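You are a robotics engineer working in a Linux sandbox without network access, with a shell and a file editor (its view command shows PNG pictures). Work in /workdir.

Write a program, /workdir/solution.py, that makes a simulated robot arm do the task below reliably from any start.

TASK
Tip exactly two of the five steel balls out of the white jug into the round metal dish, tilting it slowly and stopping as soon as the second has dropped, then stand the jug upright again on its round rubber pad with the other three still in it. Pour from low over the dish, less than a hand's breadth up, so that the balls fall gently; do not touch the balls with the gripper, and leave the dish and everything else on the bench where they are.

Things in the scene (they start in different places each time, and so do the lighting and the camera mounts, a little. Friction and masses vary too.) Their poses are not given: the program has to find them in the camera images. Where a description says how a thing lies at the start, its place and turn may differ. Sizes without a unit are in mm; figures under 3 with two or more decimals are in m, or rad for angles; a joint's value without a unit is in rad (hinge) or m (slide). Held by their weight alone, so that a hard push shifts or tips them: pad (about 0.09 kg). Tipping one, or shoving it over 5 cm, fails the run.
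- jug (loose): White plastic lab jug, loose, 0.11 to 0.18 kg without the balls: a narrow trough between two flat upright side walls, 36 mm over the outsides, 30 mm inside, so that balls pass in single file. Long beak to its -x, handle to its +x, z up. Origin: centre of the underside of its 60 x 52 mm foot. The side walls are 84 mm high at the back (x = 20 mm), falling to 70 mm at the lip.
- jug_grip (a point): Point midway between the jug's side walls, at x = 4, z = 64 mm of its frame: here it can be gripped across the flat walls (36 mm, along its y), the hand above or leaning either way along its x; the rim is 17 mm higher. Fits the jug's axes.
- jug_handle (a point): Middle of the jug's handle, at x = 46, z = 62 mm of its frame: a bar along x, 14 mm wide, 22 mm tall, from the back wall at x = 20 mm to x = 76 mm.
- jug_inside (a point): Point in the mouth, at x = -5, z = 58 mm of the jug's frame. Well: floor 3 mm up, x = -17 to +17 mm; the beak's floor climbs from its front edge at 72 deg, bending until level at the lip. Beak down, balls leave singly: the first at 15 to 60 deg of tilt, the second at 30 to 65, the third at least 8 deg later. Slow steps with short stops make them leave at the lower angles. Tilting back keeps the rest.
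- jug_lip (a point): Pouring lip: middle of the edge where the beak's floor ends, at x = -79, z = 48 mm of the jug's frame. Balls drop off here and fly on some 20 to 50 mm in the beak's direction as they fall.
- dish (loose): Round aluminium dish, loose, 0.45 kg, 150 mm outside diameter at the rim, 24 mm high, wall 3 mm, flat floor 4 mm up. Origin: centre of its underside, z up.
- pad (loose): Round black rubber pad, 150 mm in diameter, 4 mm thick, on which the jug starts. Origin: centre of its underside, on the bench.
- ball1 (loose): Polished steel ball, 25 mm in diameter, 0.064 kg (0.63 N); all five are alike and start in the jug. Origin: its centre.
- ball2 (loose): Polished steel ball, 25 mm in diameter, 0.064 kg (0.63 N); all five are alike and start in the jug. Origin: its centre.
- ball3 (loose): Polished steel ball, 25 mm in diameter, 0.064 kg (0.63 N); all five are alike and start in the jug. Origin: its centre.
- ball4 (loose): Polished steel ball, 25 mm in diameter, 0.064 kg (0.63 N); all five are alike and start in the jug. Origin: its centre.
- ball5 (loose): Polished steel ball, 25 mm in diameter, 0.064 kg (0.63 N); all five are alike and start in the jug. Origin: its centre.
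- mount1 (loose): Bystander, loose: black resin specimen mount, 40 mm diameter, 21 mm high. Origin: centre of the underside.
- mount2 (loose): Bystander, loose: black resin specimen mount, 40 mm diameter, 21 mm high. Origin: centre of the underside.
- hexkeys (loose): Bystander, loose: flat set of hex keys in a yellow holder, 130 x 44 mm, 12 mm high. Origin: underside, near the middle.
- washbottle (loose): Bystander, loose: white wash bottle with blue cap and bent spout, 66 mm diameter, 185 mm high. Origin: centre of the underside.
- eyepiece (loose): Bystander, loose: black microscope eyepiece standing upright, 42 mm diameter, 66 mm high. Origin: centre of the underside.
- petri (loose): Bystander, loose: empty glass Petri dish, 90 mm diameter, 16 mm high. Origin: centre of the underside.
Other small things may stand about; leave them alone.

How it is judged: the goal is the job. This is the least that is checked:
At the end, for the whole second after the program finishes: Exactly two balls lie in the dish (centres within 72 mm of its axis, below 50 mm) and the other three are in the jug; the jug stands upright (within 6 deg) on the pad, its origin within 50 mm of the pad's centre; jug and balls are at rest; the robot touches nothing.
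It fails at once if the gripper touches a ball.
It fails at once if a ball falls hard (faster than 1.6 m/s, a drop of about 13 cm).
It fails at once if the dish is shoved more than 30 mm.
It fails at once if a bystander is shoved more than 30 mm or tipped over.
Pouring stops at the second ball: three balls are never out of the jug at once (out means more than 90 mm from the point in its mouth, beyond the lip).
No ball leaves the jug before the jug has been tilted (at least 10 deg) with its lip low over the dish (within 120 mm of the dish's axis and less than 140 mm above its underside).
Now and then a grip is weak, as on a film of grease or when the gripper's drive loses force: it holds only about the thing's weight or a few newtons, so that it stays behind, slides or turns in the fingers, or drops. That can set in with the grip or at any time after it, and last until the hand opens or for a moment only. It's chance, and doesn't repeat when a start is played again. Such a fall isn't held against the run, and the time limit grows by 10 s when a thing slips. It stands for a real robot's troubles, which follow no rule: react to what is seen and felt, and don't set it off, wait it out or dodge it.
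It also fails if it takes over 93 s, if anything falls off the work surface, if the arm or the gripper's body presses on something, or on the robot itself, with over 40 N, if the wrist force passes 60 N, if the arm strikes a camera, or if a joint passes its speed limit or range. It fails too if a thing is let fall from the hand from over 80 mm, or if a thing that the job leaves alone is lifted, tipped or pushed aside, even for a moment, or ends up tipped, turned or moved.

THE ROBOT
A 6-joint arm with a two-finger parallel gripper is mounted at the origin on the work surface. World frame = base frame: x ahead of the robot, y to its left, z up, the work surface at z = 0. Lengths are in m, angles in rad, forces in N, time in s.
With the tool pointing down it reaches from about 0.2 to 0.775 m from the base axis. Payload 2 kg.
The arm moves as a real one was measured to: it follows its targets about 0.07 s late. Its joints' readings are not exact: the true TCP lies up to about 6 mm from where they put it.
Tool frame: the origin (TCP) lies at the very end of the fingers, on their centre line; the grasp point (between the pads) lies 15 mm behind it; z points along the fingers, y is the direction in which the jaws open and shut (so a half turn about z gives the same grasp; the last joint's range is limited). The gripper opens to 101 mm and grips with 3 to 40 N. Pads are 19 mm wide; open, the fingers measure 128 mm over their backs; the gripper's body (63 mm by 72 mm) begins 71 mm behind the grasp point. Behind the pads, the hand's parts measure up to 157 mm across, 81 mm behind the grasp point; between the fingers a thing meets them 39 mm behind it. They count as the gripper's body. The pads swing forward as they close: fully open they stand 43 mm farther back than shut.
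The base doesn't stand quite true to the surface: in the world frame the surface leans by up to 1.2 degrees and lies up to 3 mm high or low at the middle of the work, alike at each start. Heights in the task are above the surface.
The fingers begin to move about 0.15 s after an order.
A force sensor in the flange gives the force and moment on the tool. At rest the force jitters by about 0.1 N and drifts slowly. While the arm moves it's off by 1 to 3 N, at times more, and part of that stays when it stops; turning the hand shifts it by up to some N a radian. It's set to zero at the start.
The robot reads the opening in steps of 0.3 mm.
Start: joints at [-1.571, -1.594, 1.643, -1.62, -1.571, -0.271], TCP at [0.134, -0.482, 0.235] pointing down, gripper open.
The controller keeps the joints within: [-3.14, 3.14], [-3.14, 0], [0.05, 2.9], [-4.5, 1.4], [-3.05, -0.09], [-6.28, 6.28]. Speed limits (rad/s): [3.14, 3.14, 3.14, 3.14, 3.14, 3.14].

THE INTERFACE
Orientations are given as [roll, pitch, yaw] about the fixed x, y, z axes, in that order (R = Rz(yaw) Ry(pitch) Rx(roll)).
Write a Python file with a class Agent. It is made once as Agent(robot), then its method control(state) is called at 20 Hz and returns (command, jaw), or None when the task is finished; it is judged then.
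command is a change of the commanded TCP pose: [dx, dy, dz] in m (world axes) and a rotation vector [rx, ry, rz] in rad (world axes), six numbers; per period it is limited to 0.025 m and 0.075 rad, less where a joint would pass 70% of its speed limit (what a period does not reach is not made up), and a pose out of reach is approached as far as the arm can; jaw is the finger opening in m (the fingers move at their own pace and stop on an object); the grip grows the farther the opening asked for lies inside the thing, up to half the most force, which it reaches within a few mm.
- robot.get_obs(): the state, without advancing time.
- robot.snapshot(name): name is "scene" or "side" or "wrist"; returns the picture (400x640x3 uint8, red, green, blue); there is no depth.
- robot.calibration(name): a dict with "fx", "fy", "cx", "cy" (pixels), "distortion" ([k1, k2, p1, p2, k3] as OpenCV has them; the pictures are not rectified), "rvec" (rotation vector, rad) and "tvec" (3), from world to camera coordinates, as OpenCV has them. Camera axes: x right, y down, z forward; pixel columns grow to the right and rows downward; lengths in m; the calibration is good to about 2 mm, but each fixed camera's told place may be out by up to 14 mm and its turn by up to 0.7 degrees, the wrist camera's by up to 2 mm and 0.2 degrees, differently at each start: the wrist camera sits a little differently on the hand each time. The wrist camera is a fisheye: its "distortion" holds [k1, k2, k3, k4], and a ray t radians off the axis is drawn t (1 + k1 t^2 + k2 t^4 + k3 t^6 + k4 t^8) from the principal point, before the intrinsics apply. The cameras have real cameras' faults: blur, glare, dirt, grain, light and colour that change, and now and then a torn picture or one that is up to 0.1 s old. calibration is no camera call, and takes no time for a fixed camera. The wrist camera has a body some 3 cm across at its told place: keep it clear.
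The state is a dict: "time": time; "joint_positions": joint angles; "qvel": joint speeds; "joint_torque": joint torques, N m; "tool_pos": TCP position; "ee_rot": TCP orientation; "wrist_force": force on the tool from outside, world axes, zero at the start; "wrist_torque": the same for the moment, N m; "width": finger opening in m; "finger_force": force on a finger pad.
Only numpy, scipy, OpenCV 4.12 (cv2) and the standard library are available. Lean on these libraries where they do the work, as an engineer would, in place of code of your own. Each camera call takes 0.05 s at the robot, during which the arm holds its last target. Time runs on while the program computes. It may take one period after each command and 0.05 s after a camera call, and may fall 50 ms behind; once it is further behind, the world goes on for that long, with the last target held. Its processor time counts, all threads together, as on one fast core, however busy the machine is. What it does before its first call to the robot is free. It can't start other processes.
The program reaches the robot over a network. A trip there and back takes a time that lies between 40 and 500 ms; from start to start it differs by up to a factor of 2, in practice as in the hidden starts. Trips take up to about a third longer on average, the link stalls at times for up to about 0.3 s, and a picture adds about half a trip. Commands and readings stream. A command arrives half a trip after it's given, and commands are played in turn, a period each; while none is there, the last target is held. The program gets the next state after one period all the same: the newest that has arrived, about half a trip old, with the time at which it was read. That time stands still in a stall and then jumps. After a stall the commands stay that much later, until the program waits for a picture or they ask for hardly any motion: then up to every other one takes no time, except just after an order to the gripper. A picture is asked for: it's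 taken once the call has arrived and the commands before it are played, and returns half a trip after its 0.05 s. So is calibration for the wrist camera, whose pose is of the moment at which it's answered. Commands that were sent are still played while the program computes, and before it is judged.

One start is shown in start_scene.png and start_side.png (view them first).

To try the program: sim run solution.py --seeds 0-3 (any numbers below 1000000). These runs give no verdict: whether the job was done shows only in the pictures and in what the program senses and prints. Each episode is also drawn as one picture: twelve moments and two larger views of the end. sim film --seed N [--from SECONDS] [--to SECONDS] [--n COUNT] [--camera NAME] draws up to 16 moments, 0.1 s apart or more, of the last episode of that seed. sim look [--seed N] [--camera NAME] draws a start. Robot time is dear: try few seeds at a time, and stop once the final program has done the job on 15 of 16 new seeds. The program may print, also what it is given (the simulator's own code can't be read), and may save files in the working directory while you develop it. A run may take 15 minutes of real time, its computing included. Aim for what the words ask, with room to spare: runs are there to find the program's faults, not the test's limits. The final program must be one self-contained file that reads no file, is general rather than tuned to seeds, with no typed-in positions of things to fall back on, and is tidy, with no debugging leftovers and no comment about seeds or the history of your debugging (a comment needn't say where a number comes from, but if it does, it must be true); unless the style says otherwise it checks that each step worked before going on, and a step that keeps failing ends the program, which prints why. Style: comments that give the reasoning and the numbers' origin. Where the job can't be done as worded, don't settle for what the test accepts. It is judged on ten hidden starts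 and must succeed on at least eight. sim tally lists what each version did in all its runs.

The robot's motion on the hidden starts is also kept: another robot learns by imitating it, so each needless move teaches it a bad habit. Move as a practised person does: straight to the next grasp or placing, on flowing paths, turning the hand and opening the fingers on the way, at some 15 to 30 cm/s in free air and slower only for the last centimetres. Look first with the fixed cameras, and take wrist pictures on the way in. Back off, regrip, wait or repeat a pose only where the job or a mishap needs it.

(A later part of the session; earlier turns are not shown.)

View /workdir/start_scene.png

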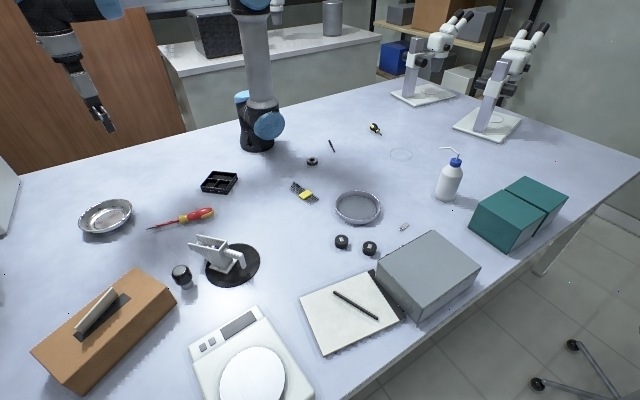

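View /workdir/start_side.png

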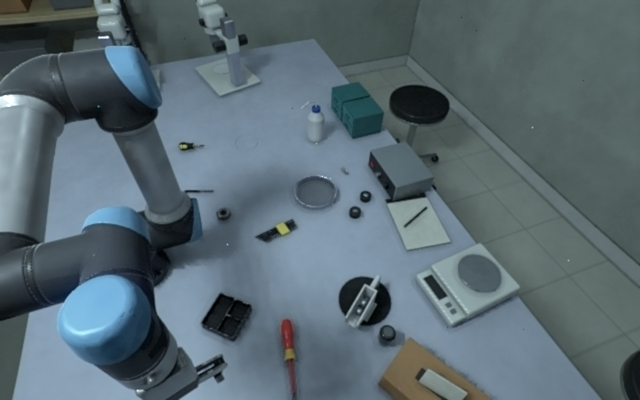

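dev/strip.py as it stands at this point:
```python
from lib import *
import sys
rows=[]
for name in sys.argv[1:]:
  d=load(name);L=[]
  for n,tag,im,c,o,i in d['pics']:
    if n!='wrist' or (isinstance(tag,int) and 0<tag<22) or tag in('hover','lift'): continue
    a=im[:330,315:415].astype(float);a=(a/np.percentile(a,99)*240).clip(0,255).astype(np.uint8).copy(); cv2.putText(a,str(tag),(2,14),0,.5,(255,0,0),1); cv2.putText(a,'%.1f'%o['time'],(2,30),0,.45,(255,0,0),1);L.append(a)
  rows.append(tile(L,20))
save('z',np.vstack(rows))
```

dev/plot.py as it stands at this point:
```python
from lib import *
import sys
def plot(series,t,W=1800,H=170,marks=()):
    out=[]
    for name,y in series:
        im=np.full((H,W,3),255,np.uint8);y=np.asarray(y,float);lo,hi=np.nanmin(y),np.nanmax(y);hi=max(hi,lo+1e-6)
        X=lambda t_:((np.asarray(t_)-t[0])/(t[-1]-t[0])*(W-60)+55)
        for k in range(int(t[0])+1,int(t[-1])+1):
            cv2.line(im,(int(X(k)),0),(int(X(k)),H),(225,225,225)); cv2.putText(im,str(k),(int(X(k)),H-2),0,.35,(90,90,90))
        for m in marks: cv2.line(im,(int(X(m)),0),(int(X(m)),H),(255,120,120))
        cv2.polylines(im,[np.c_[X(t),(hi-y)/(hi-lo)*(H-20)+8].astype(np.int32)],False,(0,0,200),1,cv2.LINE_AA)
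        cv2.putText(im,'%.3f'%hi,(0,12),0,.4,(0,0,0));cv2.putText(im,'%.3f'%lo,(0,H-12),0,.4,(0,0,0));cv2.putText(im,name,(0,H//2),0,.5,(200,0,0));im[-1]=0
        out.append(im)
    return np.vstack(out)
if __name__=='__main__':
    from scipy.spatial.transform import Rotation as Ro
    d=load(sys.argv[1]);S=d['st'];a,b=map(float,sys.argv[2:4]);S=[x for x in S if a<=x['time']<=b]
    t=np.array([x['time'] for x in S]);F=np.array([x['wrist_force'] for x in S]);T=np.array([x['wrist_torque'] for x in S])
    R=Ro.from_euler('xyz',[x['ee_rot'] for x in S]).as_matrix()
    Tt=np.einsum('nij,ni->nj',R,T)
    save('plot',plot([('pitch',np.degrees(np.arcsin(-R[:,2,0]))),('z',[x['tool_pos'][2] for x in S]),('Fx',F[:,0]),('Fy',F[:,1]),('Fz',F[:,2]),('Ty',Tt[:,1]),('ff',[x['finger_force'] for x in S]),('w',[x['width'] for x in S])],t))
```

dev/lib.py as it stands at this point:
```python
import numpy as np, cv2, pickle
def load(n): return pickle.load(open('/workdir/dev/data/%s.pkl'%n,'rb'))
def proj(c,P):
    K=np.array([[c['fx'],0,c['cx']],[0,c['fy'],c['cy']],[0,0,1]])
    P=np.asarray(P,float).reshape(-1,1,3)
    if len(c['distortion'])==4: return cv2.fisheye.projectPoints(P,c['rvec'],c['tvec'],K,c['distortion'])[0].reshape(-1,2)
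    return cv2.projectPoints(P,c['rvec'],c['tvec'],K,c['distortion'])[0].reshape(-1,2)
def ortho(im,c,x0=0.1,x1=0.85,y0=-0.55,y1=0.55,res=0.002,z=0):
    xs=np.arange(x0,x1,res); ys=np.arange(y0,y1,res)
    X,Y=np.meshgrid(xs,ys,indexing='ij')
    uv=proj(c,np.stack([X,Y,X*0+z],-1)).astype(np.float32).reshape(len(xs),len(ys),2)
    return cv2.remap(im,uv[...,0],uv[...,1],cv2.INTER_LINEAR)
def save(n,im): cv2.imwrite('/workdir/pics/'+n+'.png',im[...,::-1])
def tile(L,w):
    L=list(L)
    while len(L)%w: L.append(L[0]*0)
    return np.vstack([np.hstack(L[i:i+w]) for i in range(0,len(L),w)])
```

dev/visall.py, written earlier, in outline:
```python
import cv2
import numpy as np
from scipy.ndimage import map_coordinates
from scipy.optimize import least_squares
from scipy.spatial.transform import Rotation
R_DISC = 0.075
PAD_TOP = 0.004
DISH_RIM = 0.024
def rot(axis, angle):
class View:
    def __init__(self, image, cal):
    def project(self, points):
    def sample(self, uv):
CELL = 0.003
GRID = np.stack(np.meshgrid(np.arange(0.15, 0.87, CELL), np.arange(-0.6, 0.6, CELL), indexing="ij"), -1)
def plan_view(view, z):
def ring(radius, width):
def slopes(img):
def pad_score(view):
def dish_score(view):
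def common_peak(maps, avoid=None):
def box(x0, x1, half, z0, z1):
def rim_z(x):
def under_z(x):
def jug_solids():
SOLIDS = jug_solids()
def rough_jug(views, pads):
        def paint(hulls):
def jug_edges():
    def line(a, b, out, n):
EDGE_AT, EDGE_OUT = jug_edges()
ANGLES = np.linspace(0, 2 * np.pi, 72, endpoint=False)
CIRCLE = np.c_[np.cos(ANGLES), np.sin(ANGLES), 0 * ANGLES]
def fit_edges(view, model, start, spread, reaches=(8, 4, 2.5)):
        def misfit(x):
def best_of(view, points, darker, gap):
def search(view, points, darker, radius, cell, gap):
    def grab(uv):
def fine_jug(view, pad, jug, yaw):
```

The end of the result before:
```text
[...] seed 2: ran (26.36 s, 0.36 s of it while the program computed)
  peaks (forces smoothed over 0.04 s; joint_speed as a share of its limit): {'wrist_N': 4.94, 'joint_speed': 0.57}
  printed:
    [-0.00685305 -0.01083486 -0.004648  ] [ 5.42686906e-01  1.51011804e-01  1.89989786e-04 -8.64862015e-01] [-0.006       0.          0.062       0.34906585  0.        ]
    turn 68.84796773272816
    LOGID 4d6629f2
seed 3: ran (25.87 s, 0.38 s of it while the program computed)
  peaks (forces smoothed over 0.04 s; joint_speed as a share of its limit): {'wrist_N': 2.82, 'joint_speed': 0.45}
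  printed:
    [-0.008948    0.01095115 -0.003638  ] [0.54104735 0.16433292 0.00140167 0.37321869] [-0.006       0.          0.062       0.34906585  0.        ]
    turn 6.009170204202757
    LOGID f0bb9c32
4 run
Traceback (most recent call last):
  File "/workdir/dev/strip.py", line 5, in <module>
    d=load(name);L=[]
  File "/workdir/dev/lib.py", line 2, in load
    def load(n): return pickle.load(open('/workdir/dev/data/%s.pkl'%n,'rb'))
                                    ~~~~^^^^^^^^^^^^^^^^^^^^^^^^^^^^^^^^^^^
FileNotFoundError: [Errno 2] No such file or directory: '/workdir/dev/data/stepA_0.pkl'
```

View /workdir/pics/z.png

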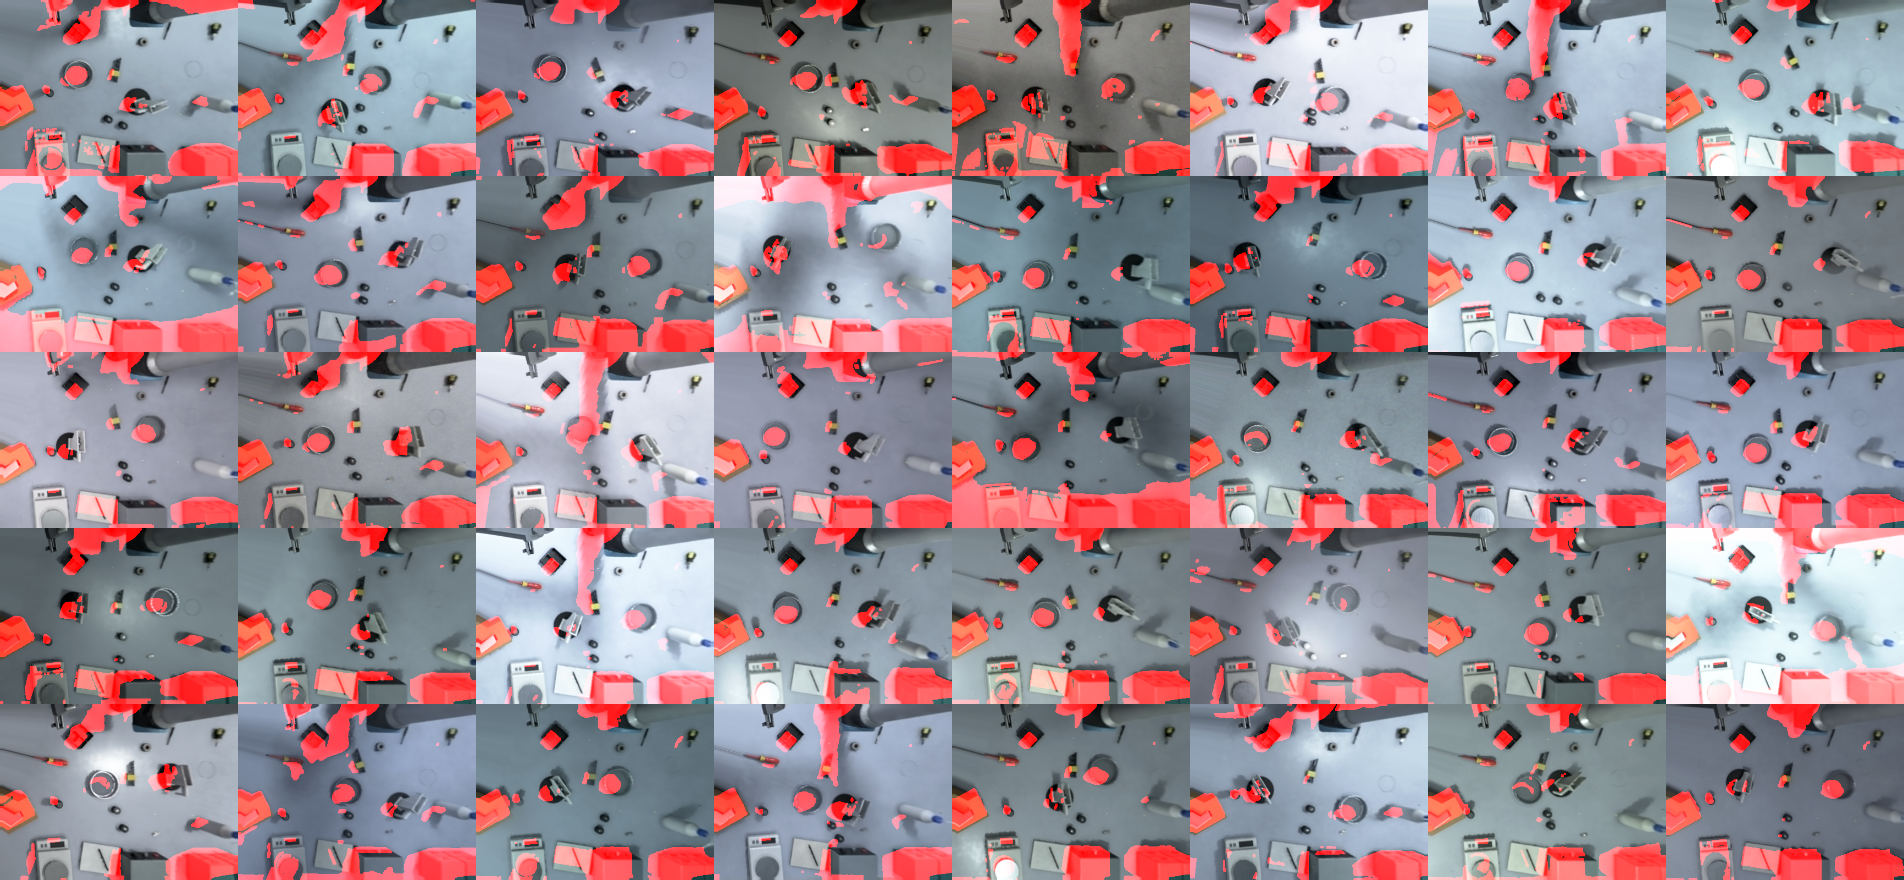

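```bash
cd /workdir/dev; python3 strip.py stepA_{1,2,3}; python3 plot.py stepA_3 4 12; ls -t ../pics | head -8
```

View /workdir/pics/z.png

View /workdir/pics/plot.png

```text
plot.png
z.png
film_51_3.png
film_51_2.png
film_51_1.png
film_51_0.png
o_scene.png
z2.png
```

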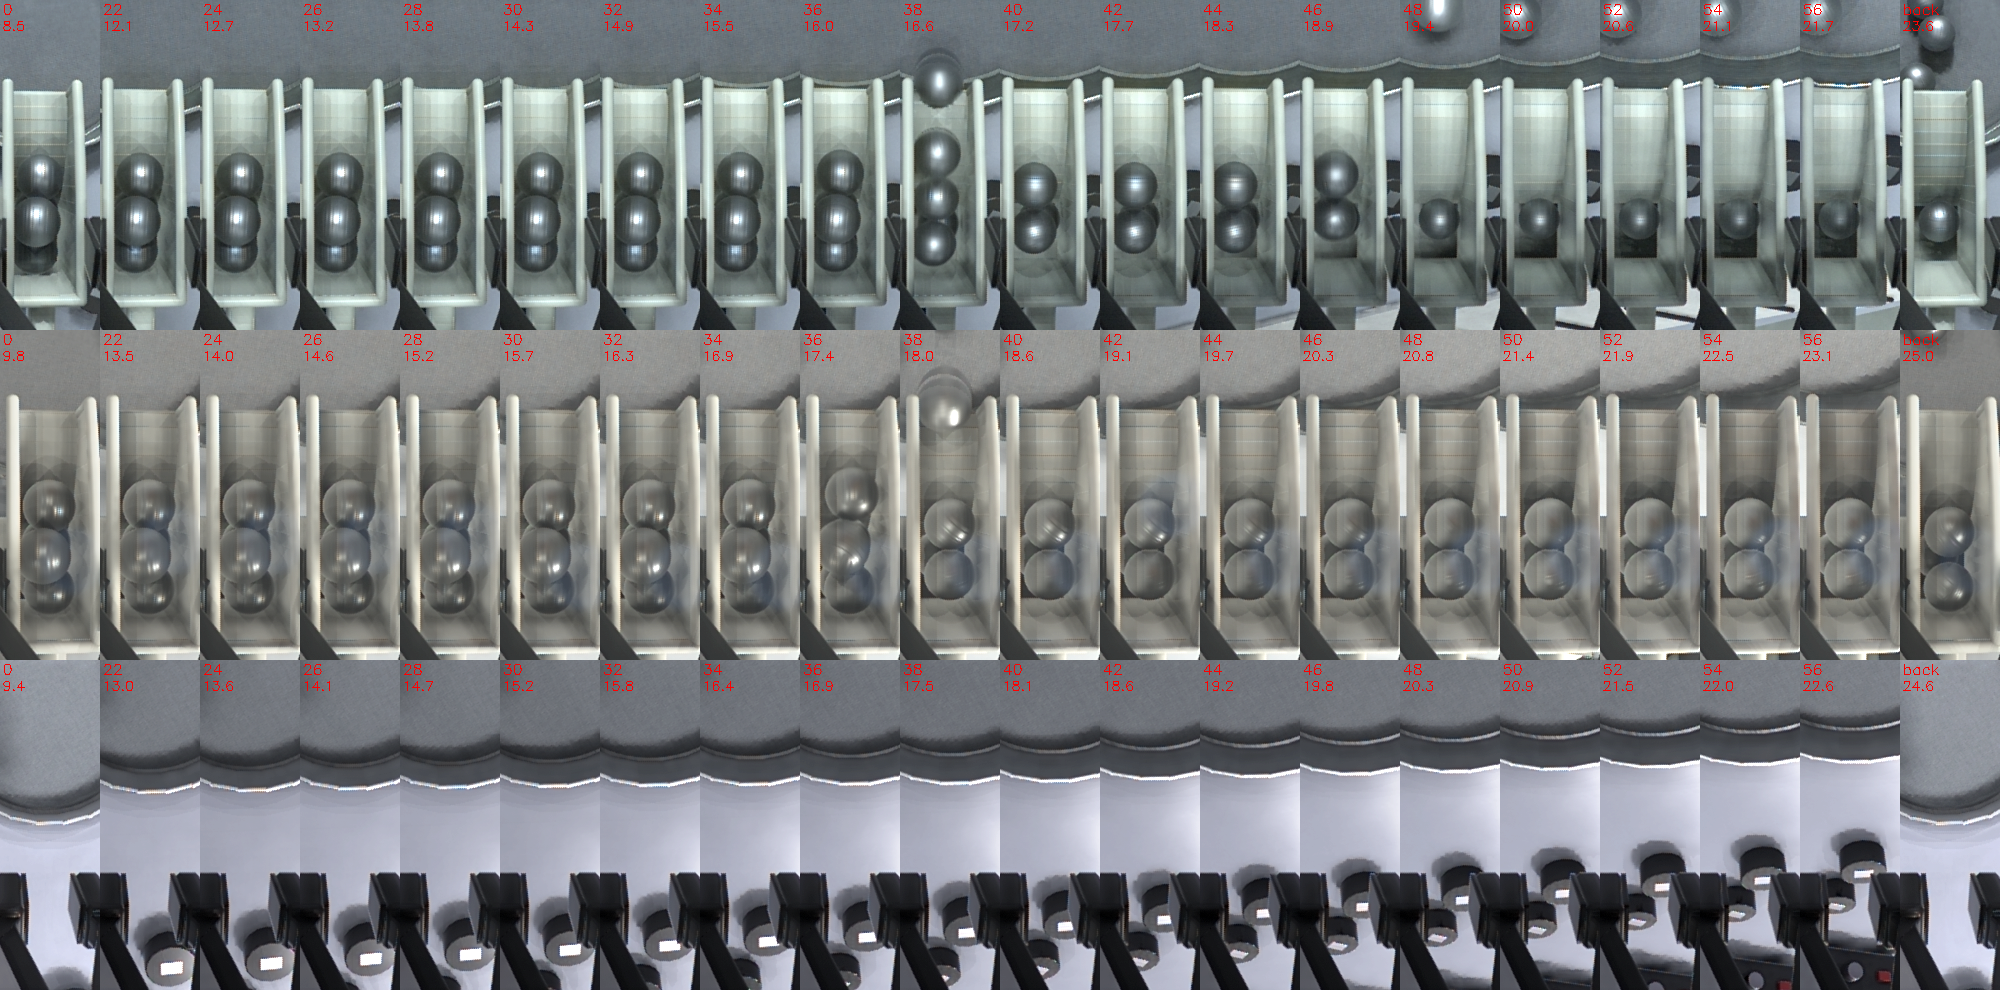

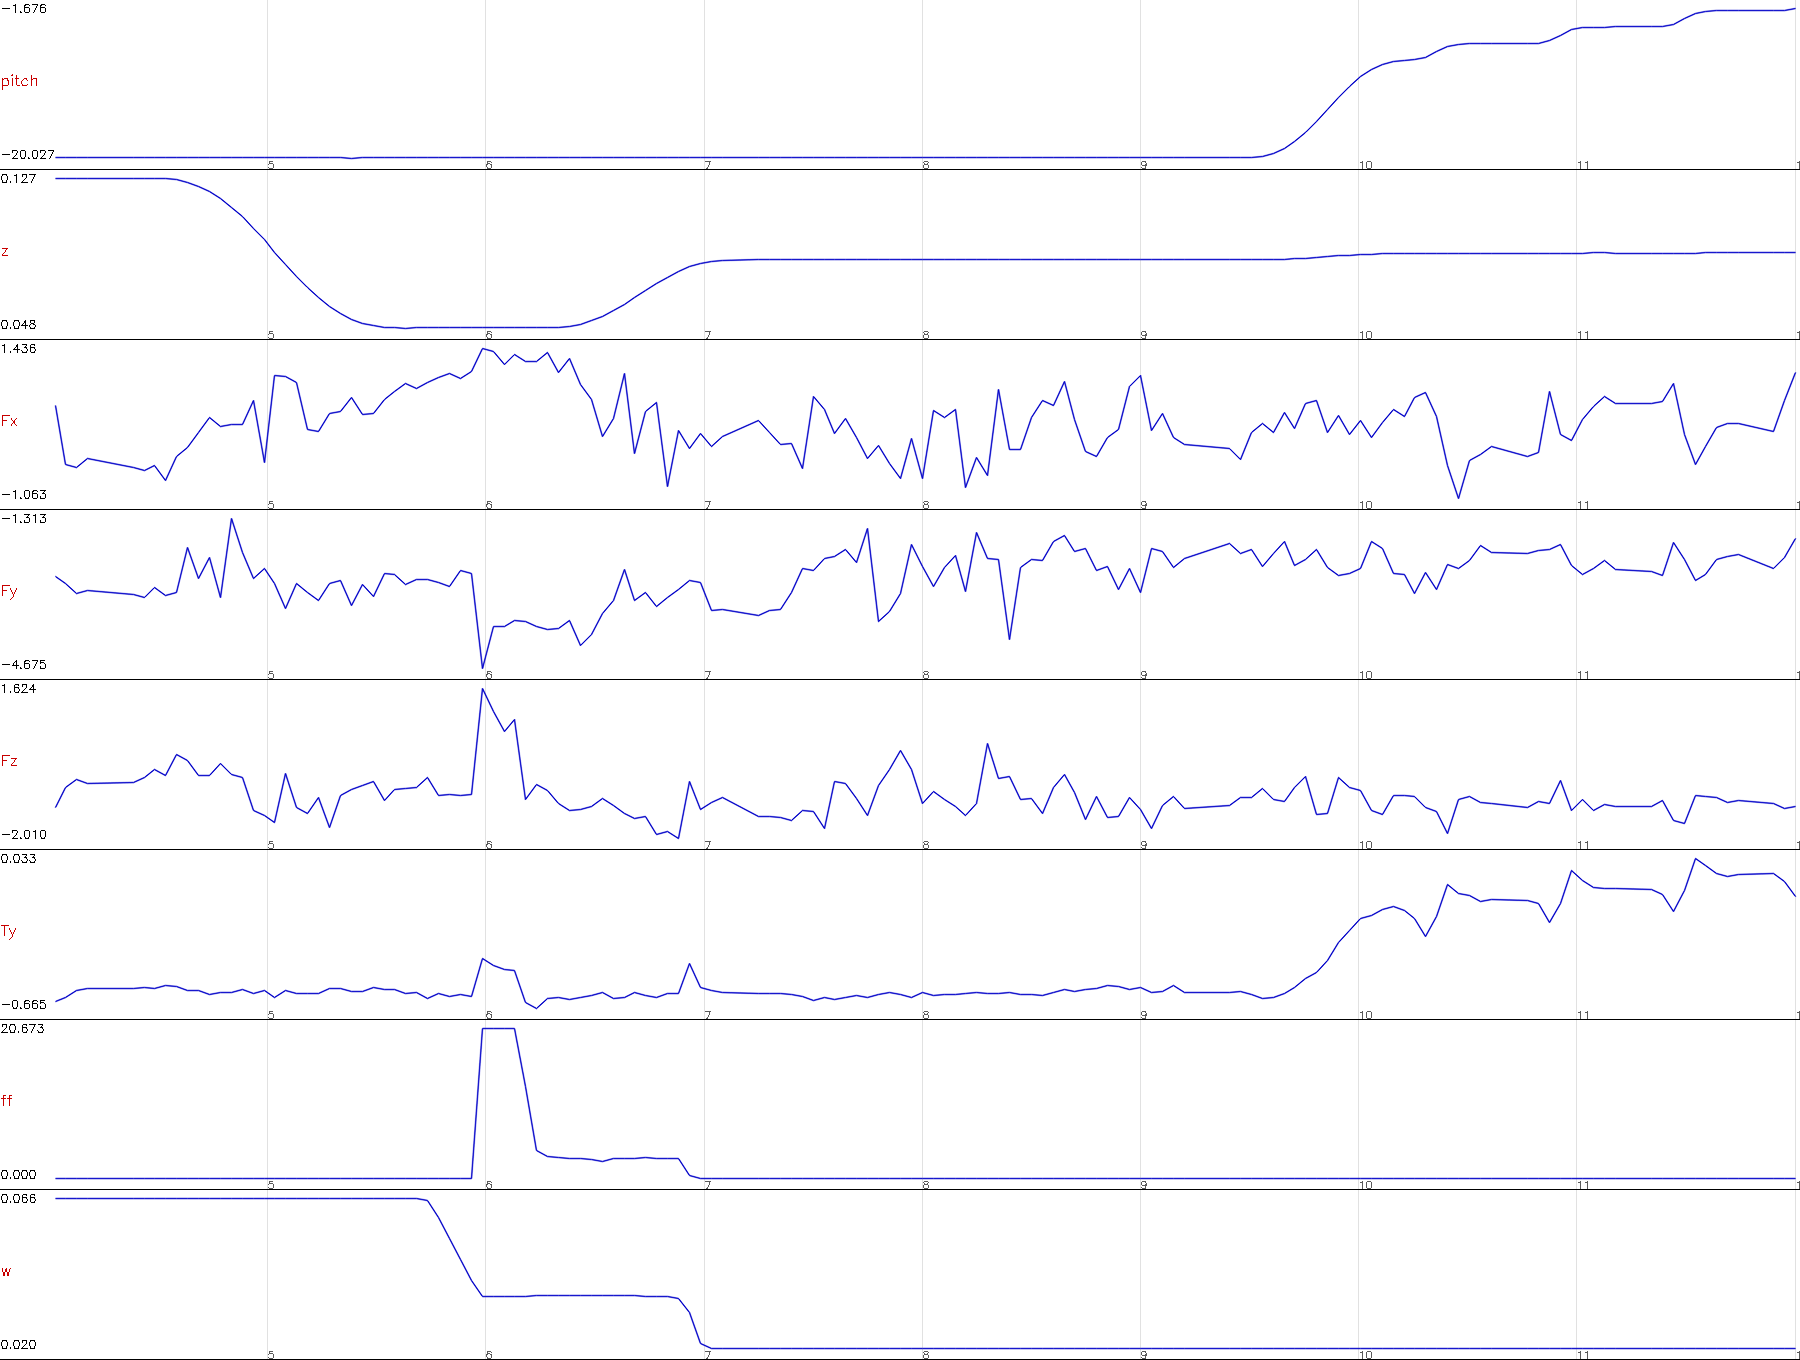

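```bash
cd /workdir/dev; cat > b_balls.py <<'E'


def ball_places():
    """Where in the jug a ball's centre can lie, on a grid."""
    grid = np.mgrid[-70:6:1.0, -3:3.1:1.5, 14:70:3.0].reshape(3, -1).T / 1000
    return grid[np.hypot(*(grid - ARC_CENTRE)[:, ::2].T) > ARC_R + BALL_R - 0.003]


BALL_PLACES = ball_places()


def outline_support(view, centres):
    """Outlines of balls at the centres: their pixels, and how well the picture's edges run along
    each of them (-1 to 1, whichever side is the brighter, as polished steel mirrors anything)."""
    uv = view.project(centres)
    radius = view.K[0, 0] * BALL_R / np.linalg.norm(centres - view.eye, axis=1)
    around = CIRCLE[::2, :2]
    outline = uv[:, None] + radius[:, None, None] * around
    slope = slopes(view.log)
    doubled = slope ** 2 / (abs(slope) ** 2 + 0.015 ** 2)
    field = view.sample(outline, np.dstack([doubled.real, doubled.imag]).astype(np.float32))
    normal = (around[:, 1] + 1j * around[:, 0]) ** 2
    return uv, radius, outline, field[..., 0] * normal.real + field[..., 1] * normal.imag


def balls_in_jug(view, hold):
    R, origin = held_axes(hold)
    uv, radius, outline, support = outline_support(view, origin + BALL_PLACES @ R.T)
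    free = np.ones(len(uv), bool)
    seen = np.ones(support.shape) * (0.3 + abs(CIRCLE[::2, 1]))
    whole = seen[0].sum()
    found = []
    while free.any() and len(found) < 5:
        score = np.where(free, (support * seen).sum(1) / (seen.sum(1) + 0.25 * whole), -1)
        best = score.argmax()
        if score[best] < 0.15:
            break
        found.append(np.r_[BALL_PLACES[best], score[best]])
        free &= np.linalg.norm(BALL_PLACES - BALL_PLACES[best], axis=1) > 1.7 * BALL_R
        free &= np.linalg.norm(uv - uv[best], axis=1) > 0.6 * radius[best]
        seen[np.linalg.norm(outline - uv[best], axis=2) < radius[best] + 2] = 0
    return np.array(found).reshape(-1, 4)
E
cat a_vision.py b_balls.py > visall.py; cat > t9.py <<'E'
from lib import *
from visall import *
import time,sys
np.set_printoptions(precision=2,suppress=True,linewidth=200)
cal=load('handcal')
for n in sys.argv[1:]:
  d=load(n);print(n);h=np.r_[GRASP if 0 else ([.004,0,.064] if 'pourB' in n else [-.006,0,.062]),.35,0]
  k=0
  for p in d['pics']:
    if p[0]!='wrist' or p[1]=='hover':continue
    v=View(p[2],cal);t=time.process_time()
    if k==0: h,sh=locate_held(v,h)
    k+=1
    if 'pourB' in n and k%2: continue
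    B=balls_in_jug(v,h)
    F=np.mean([x['wrist_force'][2] for x in d['st'][p[5]-2:p[5]+1]])
    print('%5s F%.2f'%(p[1],F),' | '.join('%4.0f %2.0f %2.0f %.2f'%(*(b[:3]*1000),b[3]) for b in B))
print(time.process_time()-t)
E
python3 t9.py pourB_5 pourB_6 stepA_1 stepA_2
```

```text
pourB_5
 lift F-6.96  -12 -2 50 0.61 |    5  0 35 0.61 |  -35  0 47 0.46 |    5  3 62 0.26 |  -64 -3 59 0.25
   11 F-5.25  -12 -2 47 0.60 |  -35  2 44 0.48 |   -1 -3 68 0.45 |  -64 -3 62 0.24 |  -43 -3 68 0.31
   15 F-5.38  -12 -2 47 0.57 |   -2 -3 68 0.46 |  -35  2 44 0.44 |  -43 -3 65 0.23 |  -64 -3 59 0.30
   18 F-4.89  -12 -2 47 0.60 |   -2 -3 68 0.49 |  -35  2 44 0.46 |  -27 -3 68 0.23 |  -64 -2 62 0.22
   22 F-4.86  -12 -2 47 0.56 |   -1 -3 68 0.52 |  -35  2 44 0.47 |  -27 -3 68 0.25 |  -63 -2 65 0.24
   25 F-5.26  -12 -2 47 0.56 |   -1 -3 68 0.53 |  -35  2 44 0.48 |  -64  0 62 0.25 |  -41 -2 68 0.32
   29 F-4.03  -12 -2 47 0.56 |   -1 -3 68 0.52 |  -35  2 44 0.50 |  -64 -3 59 0.27 |  -42 -2 65 0.30
   32 F-4.02  -13  2 20 0.56 |    5 -2 41 0.60 |  -35  0 47 0.48 |  -21  3 65 0.32 |  -63 -3 62 0.28
   36 F-3.85  -13  0 23 0.58 |    5 -2 41 0.63 |  -35  0 47 0.47 |  -64 -3 59 0.31 |  -44 -3 68 0.31
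   39 F-3.09  -30 -2 56 0.49 |   -5  2 14 0.48 |    0 -3 38 0.38 |  -64 -3 59 0.31 |   -4  3 59 0.24
   43 F-3.08  -30 -2 56 0.49 |   -5  2 14 0.51 |    0 -3 38 0.40 |  -64 -3 59 0.30 |   -4  3 59 0.23
   46 F-1.71   -9  2 17 0.55 |   -1 -2 41 0.43 |  -18 -2 59 0.32 |  -62 -3 68 0.26 |  -39 -3 68 0.16
   50 F-1.62   -8  2 14 0.60 |   -1 -2 41 0.41 |  -18 -2 59 0.36 |  -62 -3 68 0.24
   53 F-1.88   -9  2 17 0.62 |   -1 -2 41 0.40 |  -18 -2 59 0.35 |  -63 -3 62 0.22 |  -42 -2 65 0.17
   57 F-1.69   -9  2 14 0.66 |   -2 -3 41 0.40 |  -18 -2 56 0.37 |  -63 -3 62 0.25 |  -39 -3 68 0.16
   60 F-1.58   -9  2 14 0.67 |   -1 -2 41 0.42 |  -18 -2 56 0.40 |  -63 -3 62 0.27
   64 F-2.06   -9  2 14 0.68 |    0 -2 38 0.42 |  -18 -2 56 0.36 |  -63 -3 62 0.29
   67 F-1.91  -31 -3 53 0.47 |    2  0 26 0.36 |  -63 -3 62 0.31 |  -18 -2 35 0.25
   71 F-1.45   -6 -2 20 0.48 |   -1 -3 44 0.38 |  -31  0 47 0.23 |  -63 -3 62 0.23 |  -41 -2 68 0.23
 back F-3.05   -6 -2 20 0.35 |    0 -3 41 0.41 |  -27 -2 47 0.24 |  -61 -3 68 0.23 |  -40 -2 65 0.25
pourB_6
 lift F-5.82  -12  0 50 0.61 |  -35  0 44 0.51 |    5 -2 35 0.46 |  -62 -3 65 0.31 |  -27 -2 68 0.23
   11 F-5.53  -12  3 50 0.66 |    5 -2 38 0.57 |  -35  2 44 0.39 |  -16  0 23 0.33 |  -64 -3 59 0.27
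   15 F-5.51  -12  3 50 0.67 |    5 -2 38 0.56 |  -35  2 44 0.35 |  -16  0 23 0.29 |  -65 -3 59 0.25
   18 F-4.53  -12  3 50 0.69 |    5 -2 38 0.57 |  -35  2 44 0.39 |  -16  0 23 0.35 |  -63 -2 65 0.25
   22 F-4.47  -12  3 50 0.65 |    5 -2 38 0.54 |  -35  2 44 0.43 |   -4 -2 14 0.31 |  -65 -3 59 0.27
   25 F-4.68  -12  3 50 0.65 |    5 -2 38 0.57 |  -35  2 44 0.49 |  -16  0 23 0.31 |  -64 -3 59 0.27
   29 F-3.81  -12  3 50 0.66 |  -35  2 44 0.52 |    5 -2 38 0.50 |  -16  0 23 0.33 |  -65  2 59 0.31
   32 F-3.12  -12  3 50 0.61 |  -35  2 44 0.54 |    5 -2 38 0.51 |  -16  0 23 0.36 |  -64  0 62 0.32
   36 F-2.76  -12  3 47 0.61 |  -35  2 44 0.62 |    5 -2 35 0.42 |  -64  0 62 0.33 |    3  2 68 0.26
   39 F-1.69   -1 -2 41 0.45 |  -26 -3 38 0.42 |  -10  0 20 0.30 |    3 -3 62 0.29 |  -65 -3 59 0.26
   43 F-1.85   -1 -3 35 0.46 |  -26 -3 38 0.41 |   -7  2 14 0.32 |   -5  3 59 0.26 |  -65 -3 59 0.25
   46 F-1.40   -1 -3 35 0.47 |  -27 -3 38 0.40 |   -7  2 14 0.35 |  -55 -2 65 0.33 |   -6  2 68 0.26
   50 F-0.62  -27 -3 38 0.49 |   -1 -3 41 0.44 |   -9  0 20 0.34 |  -21 -2 68 0.27 |  -63  3 65 0.25
   53 F-0.64   -2 -3 41 0.47 |  -27 -3 38 0.43 |   -7  2 14 0.33 |  -67  0 59 0.25 |  -45 -2 68 0.24
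   57 F-0.75   -1 -3 35 0.47 |  -27 -3 38 0.44 |   -7  2 14 0.34 |  -33  2 59 0.31 |  -68 -2 65 0.29
   60 F0.66   -8  2 14 0.68 |    1  0 38 0.41 |  -18 -2 53 0.28 |  -70 -2 68 0.27 |  -42 -2 68 0.25
   64 F1.05   -8  2 14 0.68 |    1  0 38 0.40 |  -20  0 32 0.27 |  -62  2 68 0.24 |  -40 -2 65 0.26
   67 F1.72  -24 -3 41 0.52 |   -6  0 20 0.36 |   -1 -2 41 0.39 |  -62 -2 68 0.31 |  -40 -2 65 0.21
   71 F2.59   -5  0 17 0.42 |    0  0 38 0.41 |  -65 -3 59 0.28 |  -45 -3 68 0.21 |  -34 -2 47 0.31
 back F-2.70    0 -2 38 0.39 |   -6 -3 17 0.29 |  -64 -3 62 0.24 |  -32 -2 65 0.22 |  -20 -2 47 0.21
stepA_1
 lift F-3.57  -15 -3 38 0.59 |    3 -2 20 0.58 |  -36 -3 65 0.48 |    3 -3 65 0.36 |  -65 -2 62 0.23
    0 F-2.97  -16 -3 44 0.65 |    5 -2 14 0.60 |  -65 -2 62 0.38 |  -37 -3 56 0.35 |  -13  3 65 0.27
   14 F-3.95  -16 -3 41 0.63 |    4 -2 17 0.64 |  -37 -2 47 0.47 |  -65 -2 65 0.39 |  -26  2 65 0.32
   16 F-4.22  -16 -3 41 0.63 |    4 -2 17 0.66 |  -37 -2 53 0.47 |  -65 -2 65 0.35 |    3 -3 68 0.25
   18 F-4.80  -16 -3 38 0.61 |    2 -2 23 0.65 |  -37 -2 47 0.49 |  -65 -2 65 0.35 |  -16  2 68 0.31
   20 F-5.09  -16 -3 38 0.60 |    2 -2 23 0.65 |  -37 -2 47 0.47 |  -65  2 68 0.33 |  -27  2 68 0.30
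   22 F-5.34  -16 -3 38 0.57 |    4 -2 14 0.66 |  -37 -2 53 0.46 |  -66 -3 65 0.30 |  -14  3 59 0.28
   24 F-4.69  -16 -3 38 0.57 |    4 -2 14 0.66 |  -37 -2 53 0.47 |  -65 -3 68 0.33 |  -14  3 59 0.27
   26 F-5.35  -16 -3 38 0.57 |    4 -2 14 0.66 |  -38 -2 47 0.46 |  -66  3 59 0.33 |  -27  2 65 0.31
   28 F-5.45  -16 -3 38 0.56 |    4 -2 14 0.67 |  -38 -2 47 0.48 |  -65 -3 68 0.35 |  -27  2 65 0.30
   30 F-5.53  -16 -3 38 0.56 |    4 -2 14 0.67 |  -38 -2 47 0.48 |  -66 -3 65 0.37 |  -27  2 65 0.29
   32 F-6.03  -16 -3 38 0.58 |    4 -2 14 0.67 |  -38 -2 47 0.50 |  -65 -3 68 0.35 |  -27  2 65 0.34
   34 F-6.84  -17 -3 41 0.53 |    2 -2 23 0.67 |  -38 -2 47 0.52 |  -27  2 65 0.34 |  -66  3 62 0.34
   36 F-6.86  -17 -3 38 0.57 |    3 -2 20 0.65 |  -39 -2 47 0.55 |  -66 -3 65 0.33 |  -14  3 62 0.30
   38 F-6.26   -1 -3 23 0.55 |  -47 -3 53 0.47 |  -24 -3 59 0.40 |    2  2 68 0.26 |  -14  3 41 0.25
   40 F-5.98  -10 -3 29 0.60 |  -33 -3 44 0.40 |  -66 -3 65 0.37 |   -2 -3 50 0.27 |  -20  2 68 0.22
   42 F-6.17   -8 -2 20 0.63 |  -66 -3 65 0.36 |  -33 -3 50 0.32 |    0 -3 41 0.28 |  -15  2 65 0.23
   44 F-6.47   -8 -2 17 0.61 |    1 -3 38 0.40 |  -66 -3 65 0.36 |  -33 -3 47 0.35 |  -15  2 65 0.27
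   46 F-6.75  -15 -2 23 0.66 |  -39 -3 47 0.41 |  -66  2 65 0.35 |  -10 -3 44 0.29 |    4 -3 62 0.25
   48 F-5.62  -14 -2 26 0.44 |  -66 -3 65 0.33 |   -8 -3 47 0.33 |  -45 -3 59 0.31 |    1 -3 68 0.23
   50 F-6.33  -14 -2 26 0.41 |   -8 -3 47 0.33 |  -66 -3 65 0.32 |  -45 -3 56 0.30 |    1 -3 68 0.22
   52 F-7.02  -19 -2 35 0.43 |   -3 -2 14 0.44 |  -66 -3 65 0.32 |    5 -3 56 0.27 |  -47 -3 53 0.26
   54 F-6.97  -14 -2 20 0.45 |   -7 -3 41 0.33 |  -66 -3 65 0.26 |  -45 -3 59 0.32 |    3 -3 62 0.25
   56 F-6.32  -19 -2 38 0.44 |   -4 -2 17 0.45 |  -69 -3 59 0.31 |  -47 -3 68 0.34 |    4 -3 62 0.29
 back F-0.33  -13 -3 59 0.47 |  -65 -2 62 0.37 |  -37 -3 65 0.28 |  -24 -2 38 0.24
stepA_2
 lift F-4.05  -11 -2 44 0.56 |  -35 -2 53 0.45 |    1 -3 65 0.44 |  -65 -2 59 0.22 |  -20  0 68 0.16
    0 F-3.64  -12 -2 50 0.56 |  -35  0 47 0.56 |    5  3 20 0.39 |  -43 -2 68 0.33 |  -64  0 62 0.29
   14 F-4.87  -12 -2 47 0.53 |  -35  0 47 0.52 |   -3 -2 68 0.37 |  -63  0 68 0.31 |  -25 -2 68 0.19
   16 F-4.82  -12 -2 47 0.52 |  -35  0 47 0.53 |   -3 -2 68 0.36 |  -65 -3 59 0.32 |  -43 -2 68 0.28
   18 F-5.08  -12 -2 47 0.52 |  -35  0 47 0.54 |   -3 -2 68 0.36 |  -63  0 68 0.34 |  -28 -2 68 0.19
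   20 F-4.67  -12 -2 47 0.52 |  -35  0 50 0.51 |   -3 -2 68 0.36 |  -64  0 62 0.31 |  -18  2 26 0.18
   22 F-4.44  -12 -2 47 0.51 |  -35  0 47 0.56 |   -3 -2 68 0.35 |  -64  0 62 0.32 |  -43 -2 68 0.27
   24 F-5.34  -12 -2 47 0.50 |  -35  0 50 0.56 |    1 -3 65 0.35 |  -63  0 68 0.31 |  -23  3 68 0.27
   26 F-4.74  -12 -2 47 0.50 |  -35  0 47 0.55 |   -3 -2 68 0.34 |  -63  0 68 0.31 |  -28 -2 68 0.20
   28 F-4.69    5  2 38 0.49 |  -11  0 23 0.48 |  -35  0 50 0.52 |  -64 -2 68 0.35 |   -6  3 62 0.27
   30 F-3.78    5  2 38 0.51 |  -11  0 23 0.48 |  -35  0 50 0.51 |  -64 -2 68 0.33 |  -23  3 68 0.27
   32 F-3.99    5  2 38 0.50 |  -36  2 44 0.49 |  -10  0 23 0.40 |  -64 -2 68 0.31 |  -22  3 65 0.26
   34 F-4.72    5  2 38 0.52 |  -36  2 44 0.51 |  -10  0 23 0.39 |  -64 -2 68 0.33 |  -23  3 68 0.25
   36 F-5.42    5  2 41 0.51 |  -40  2 47 0.49 |  -17 -2 47 0.42 |   -9  3 68 0.31 |  -31 -2 68 0.30
   38 F-4.11   -2  2 41 0.68 |  -26  2 38 0.57 |   -7  0 17 0.33 |    2 -2 68 0.31 |  -20 -2 59 0.25
   40 F-3.62   -2  2 41 0.68 |  -26  2 38 0.60 |   -8  0 20 0.34 |    2 -2 68 0.32 |  -69  3 59 0.29
   42 F-4.13   -2  2 41 0.68 |  -26  2 38 0.59 |   -7  0 17 0.33 |    2 -2 68 0.32 |  -69 -2 59 0.30
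   44 F-4.66   -2  2 41 0.68 |  -26  2 38 0.60 |   -7  0 17 0.33 |    1 -2 68 0.31 |  -69 -3 59 0.28
   46 F-4.97   -2  2 41 0.69 |  -26  2 38 0.60 |   -7  0 17 0.33 |    1 -2 68 0.31 |  -63  0 68 0.30
   48 F-4.80   -2  2 41 0.69 |  -26  2 38 0.61 |   -8  0 20 0.33 |    1 -2 68 0.32 |  -63  0 68 0.29
   50 F-4.57   -2  2 41 0.69 |  -26  2 38 0.61 |   -7  0 17 0.32 |    1 -2 68 0.32 |  -35 -2 68 0.32
   52 F-4.10   -2  2 41 0.69 |  -26  2 38 0.60 |    1 -2 68 0.32 |   -7  0 17 0.32 |  -35 -2 68 0.30
   54 F-4.26   -2  2 41 0.69 |  -26  2 38 0.61 |  -36 -2 62 0.34 |    1 -2 68 0.32 |   -8  0 17 0.32
   56 F-4.12   -2  2 41 0.69 |  -27  2 38 0.63 |   -7  0 20 0.35 |    1 -2 68 0.33 |  -36 -2 62 0.32
 back F-2.37    5  2 35 0.69 |  -22  2 32 0.67 |  -32 -2 68 0.37 |   -9  0 14 0.34 |   -8 -2 68 0.23
0.023157738000000094
```

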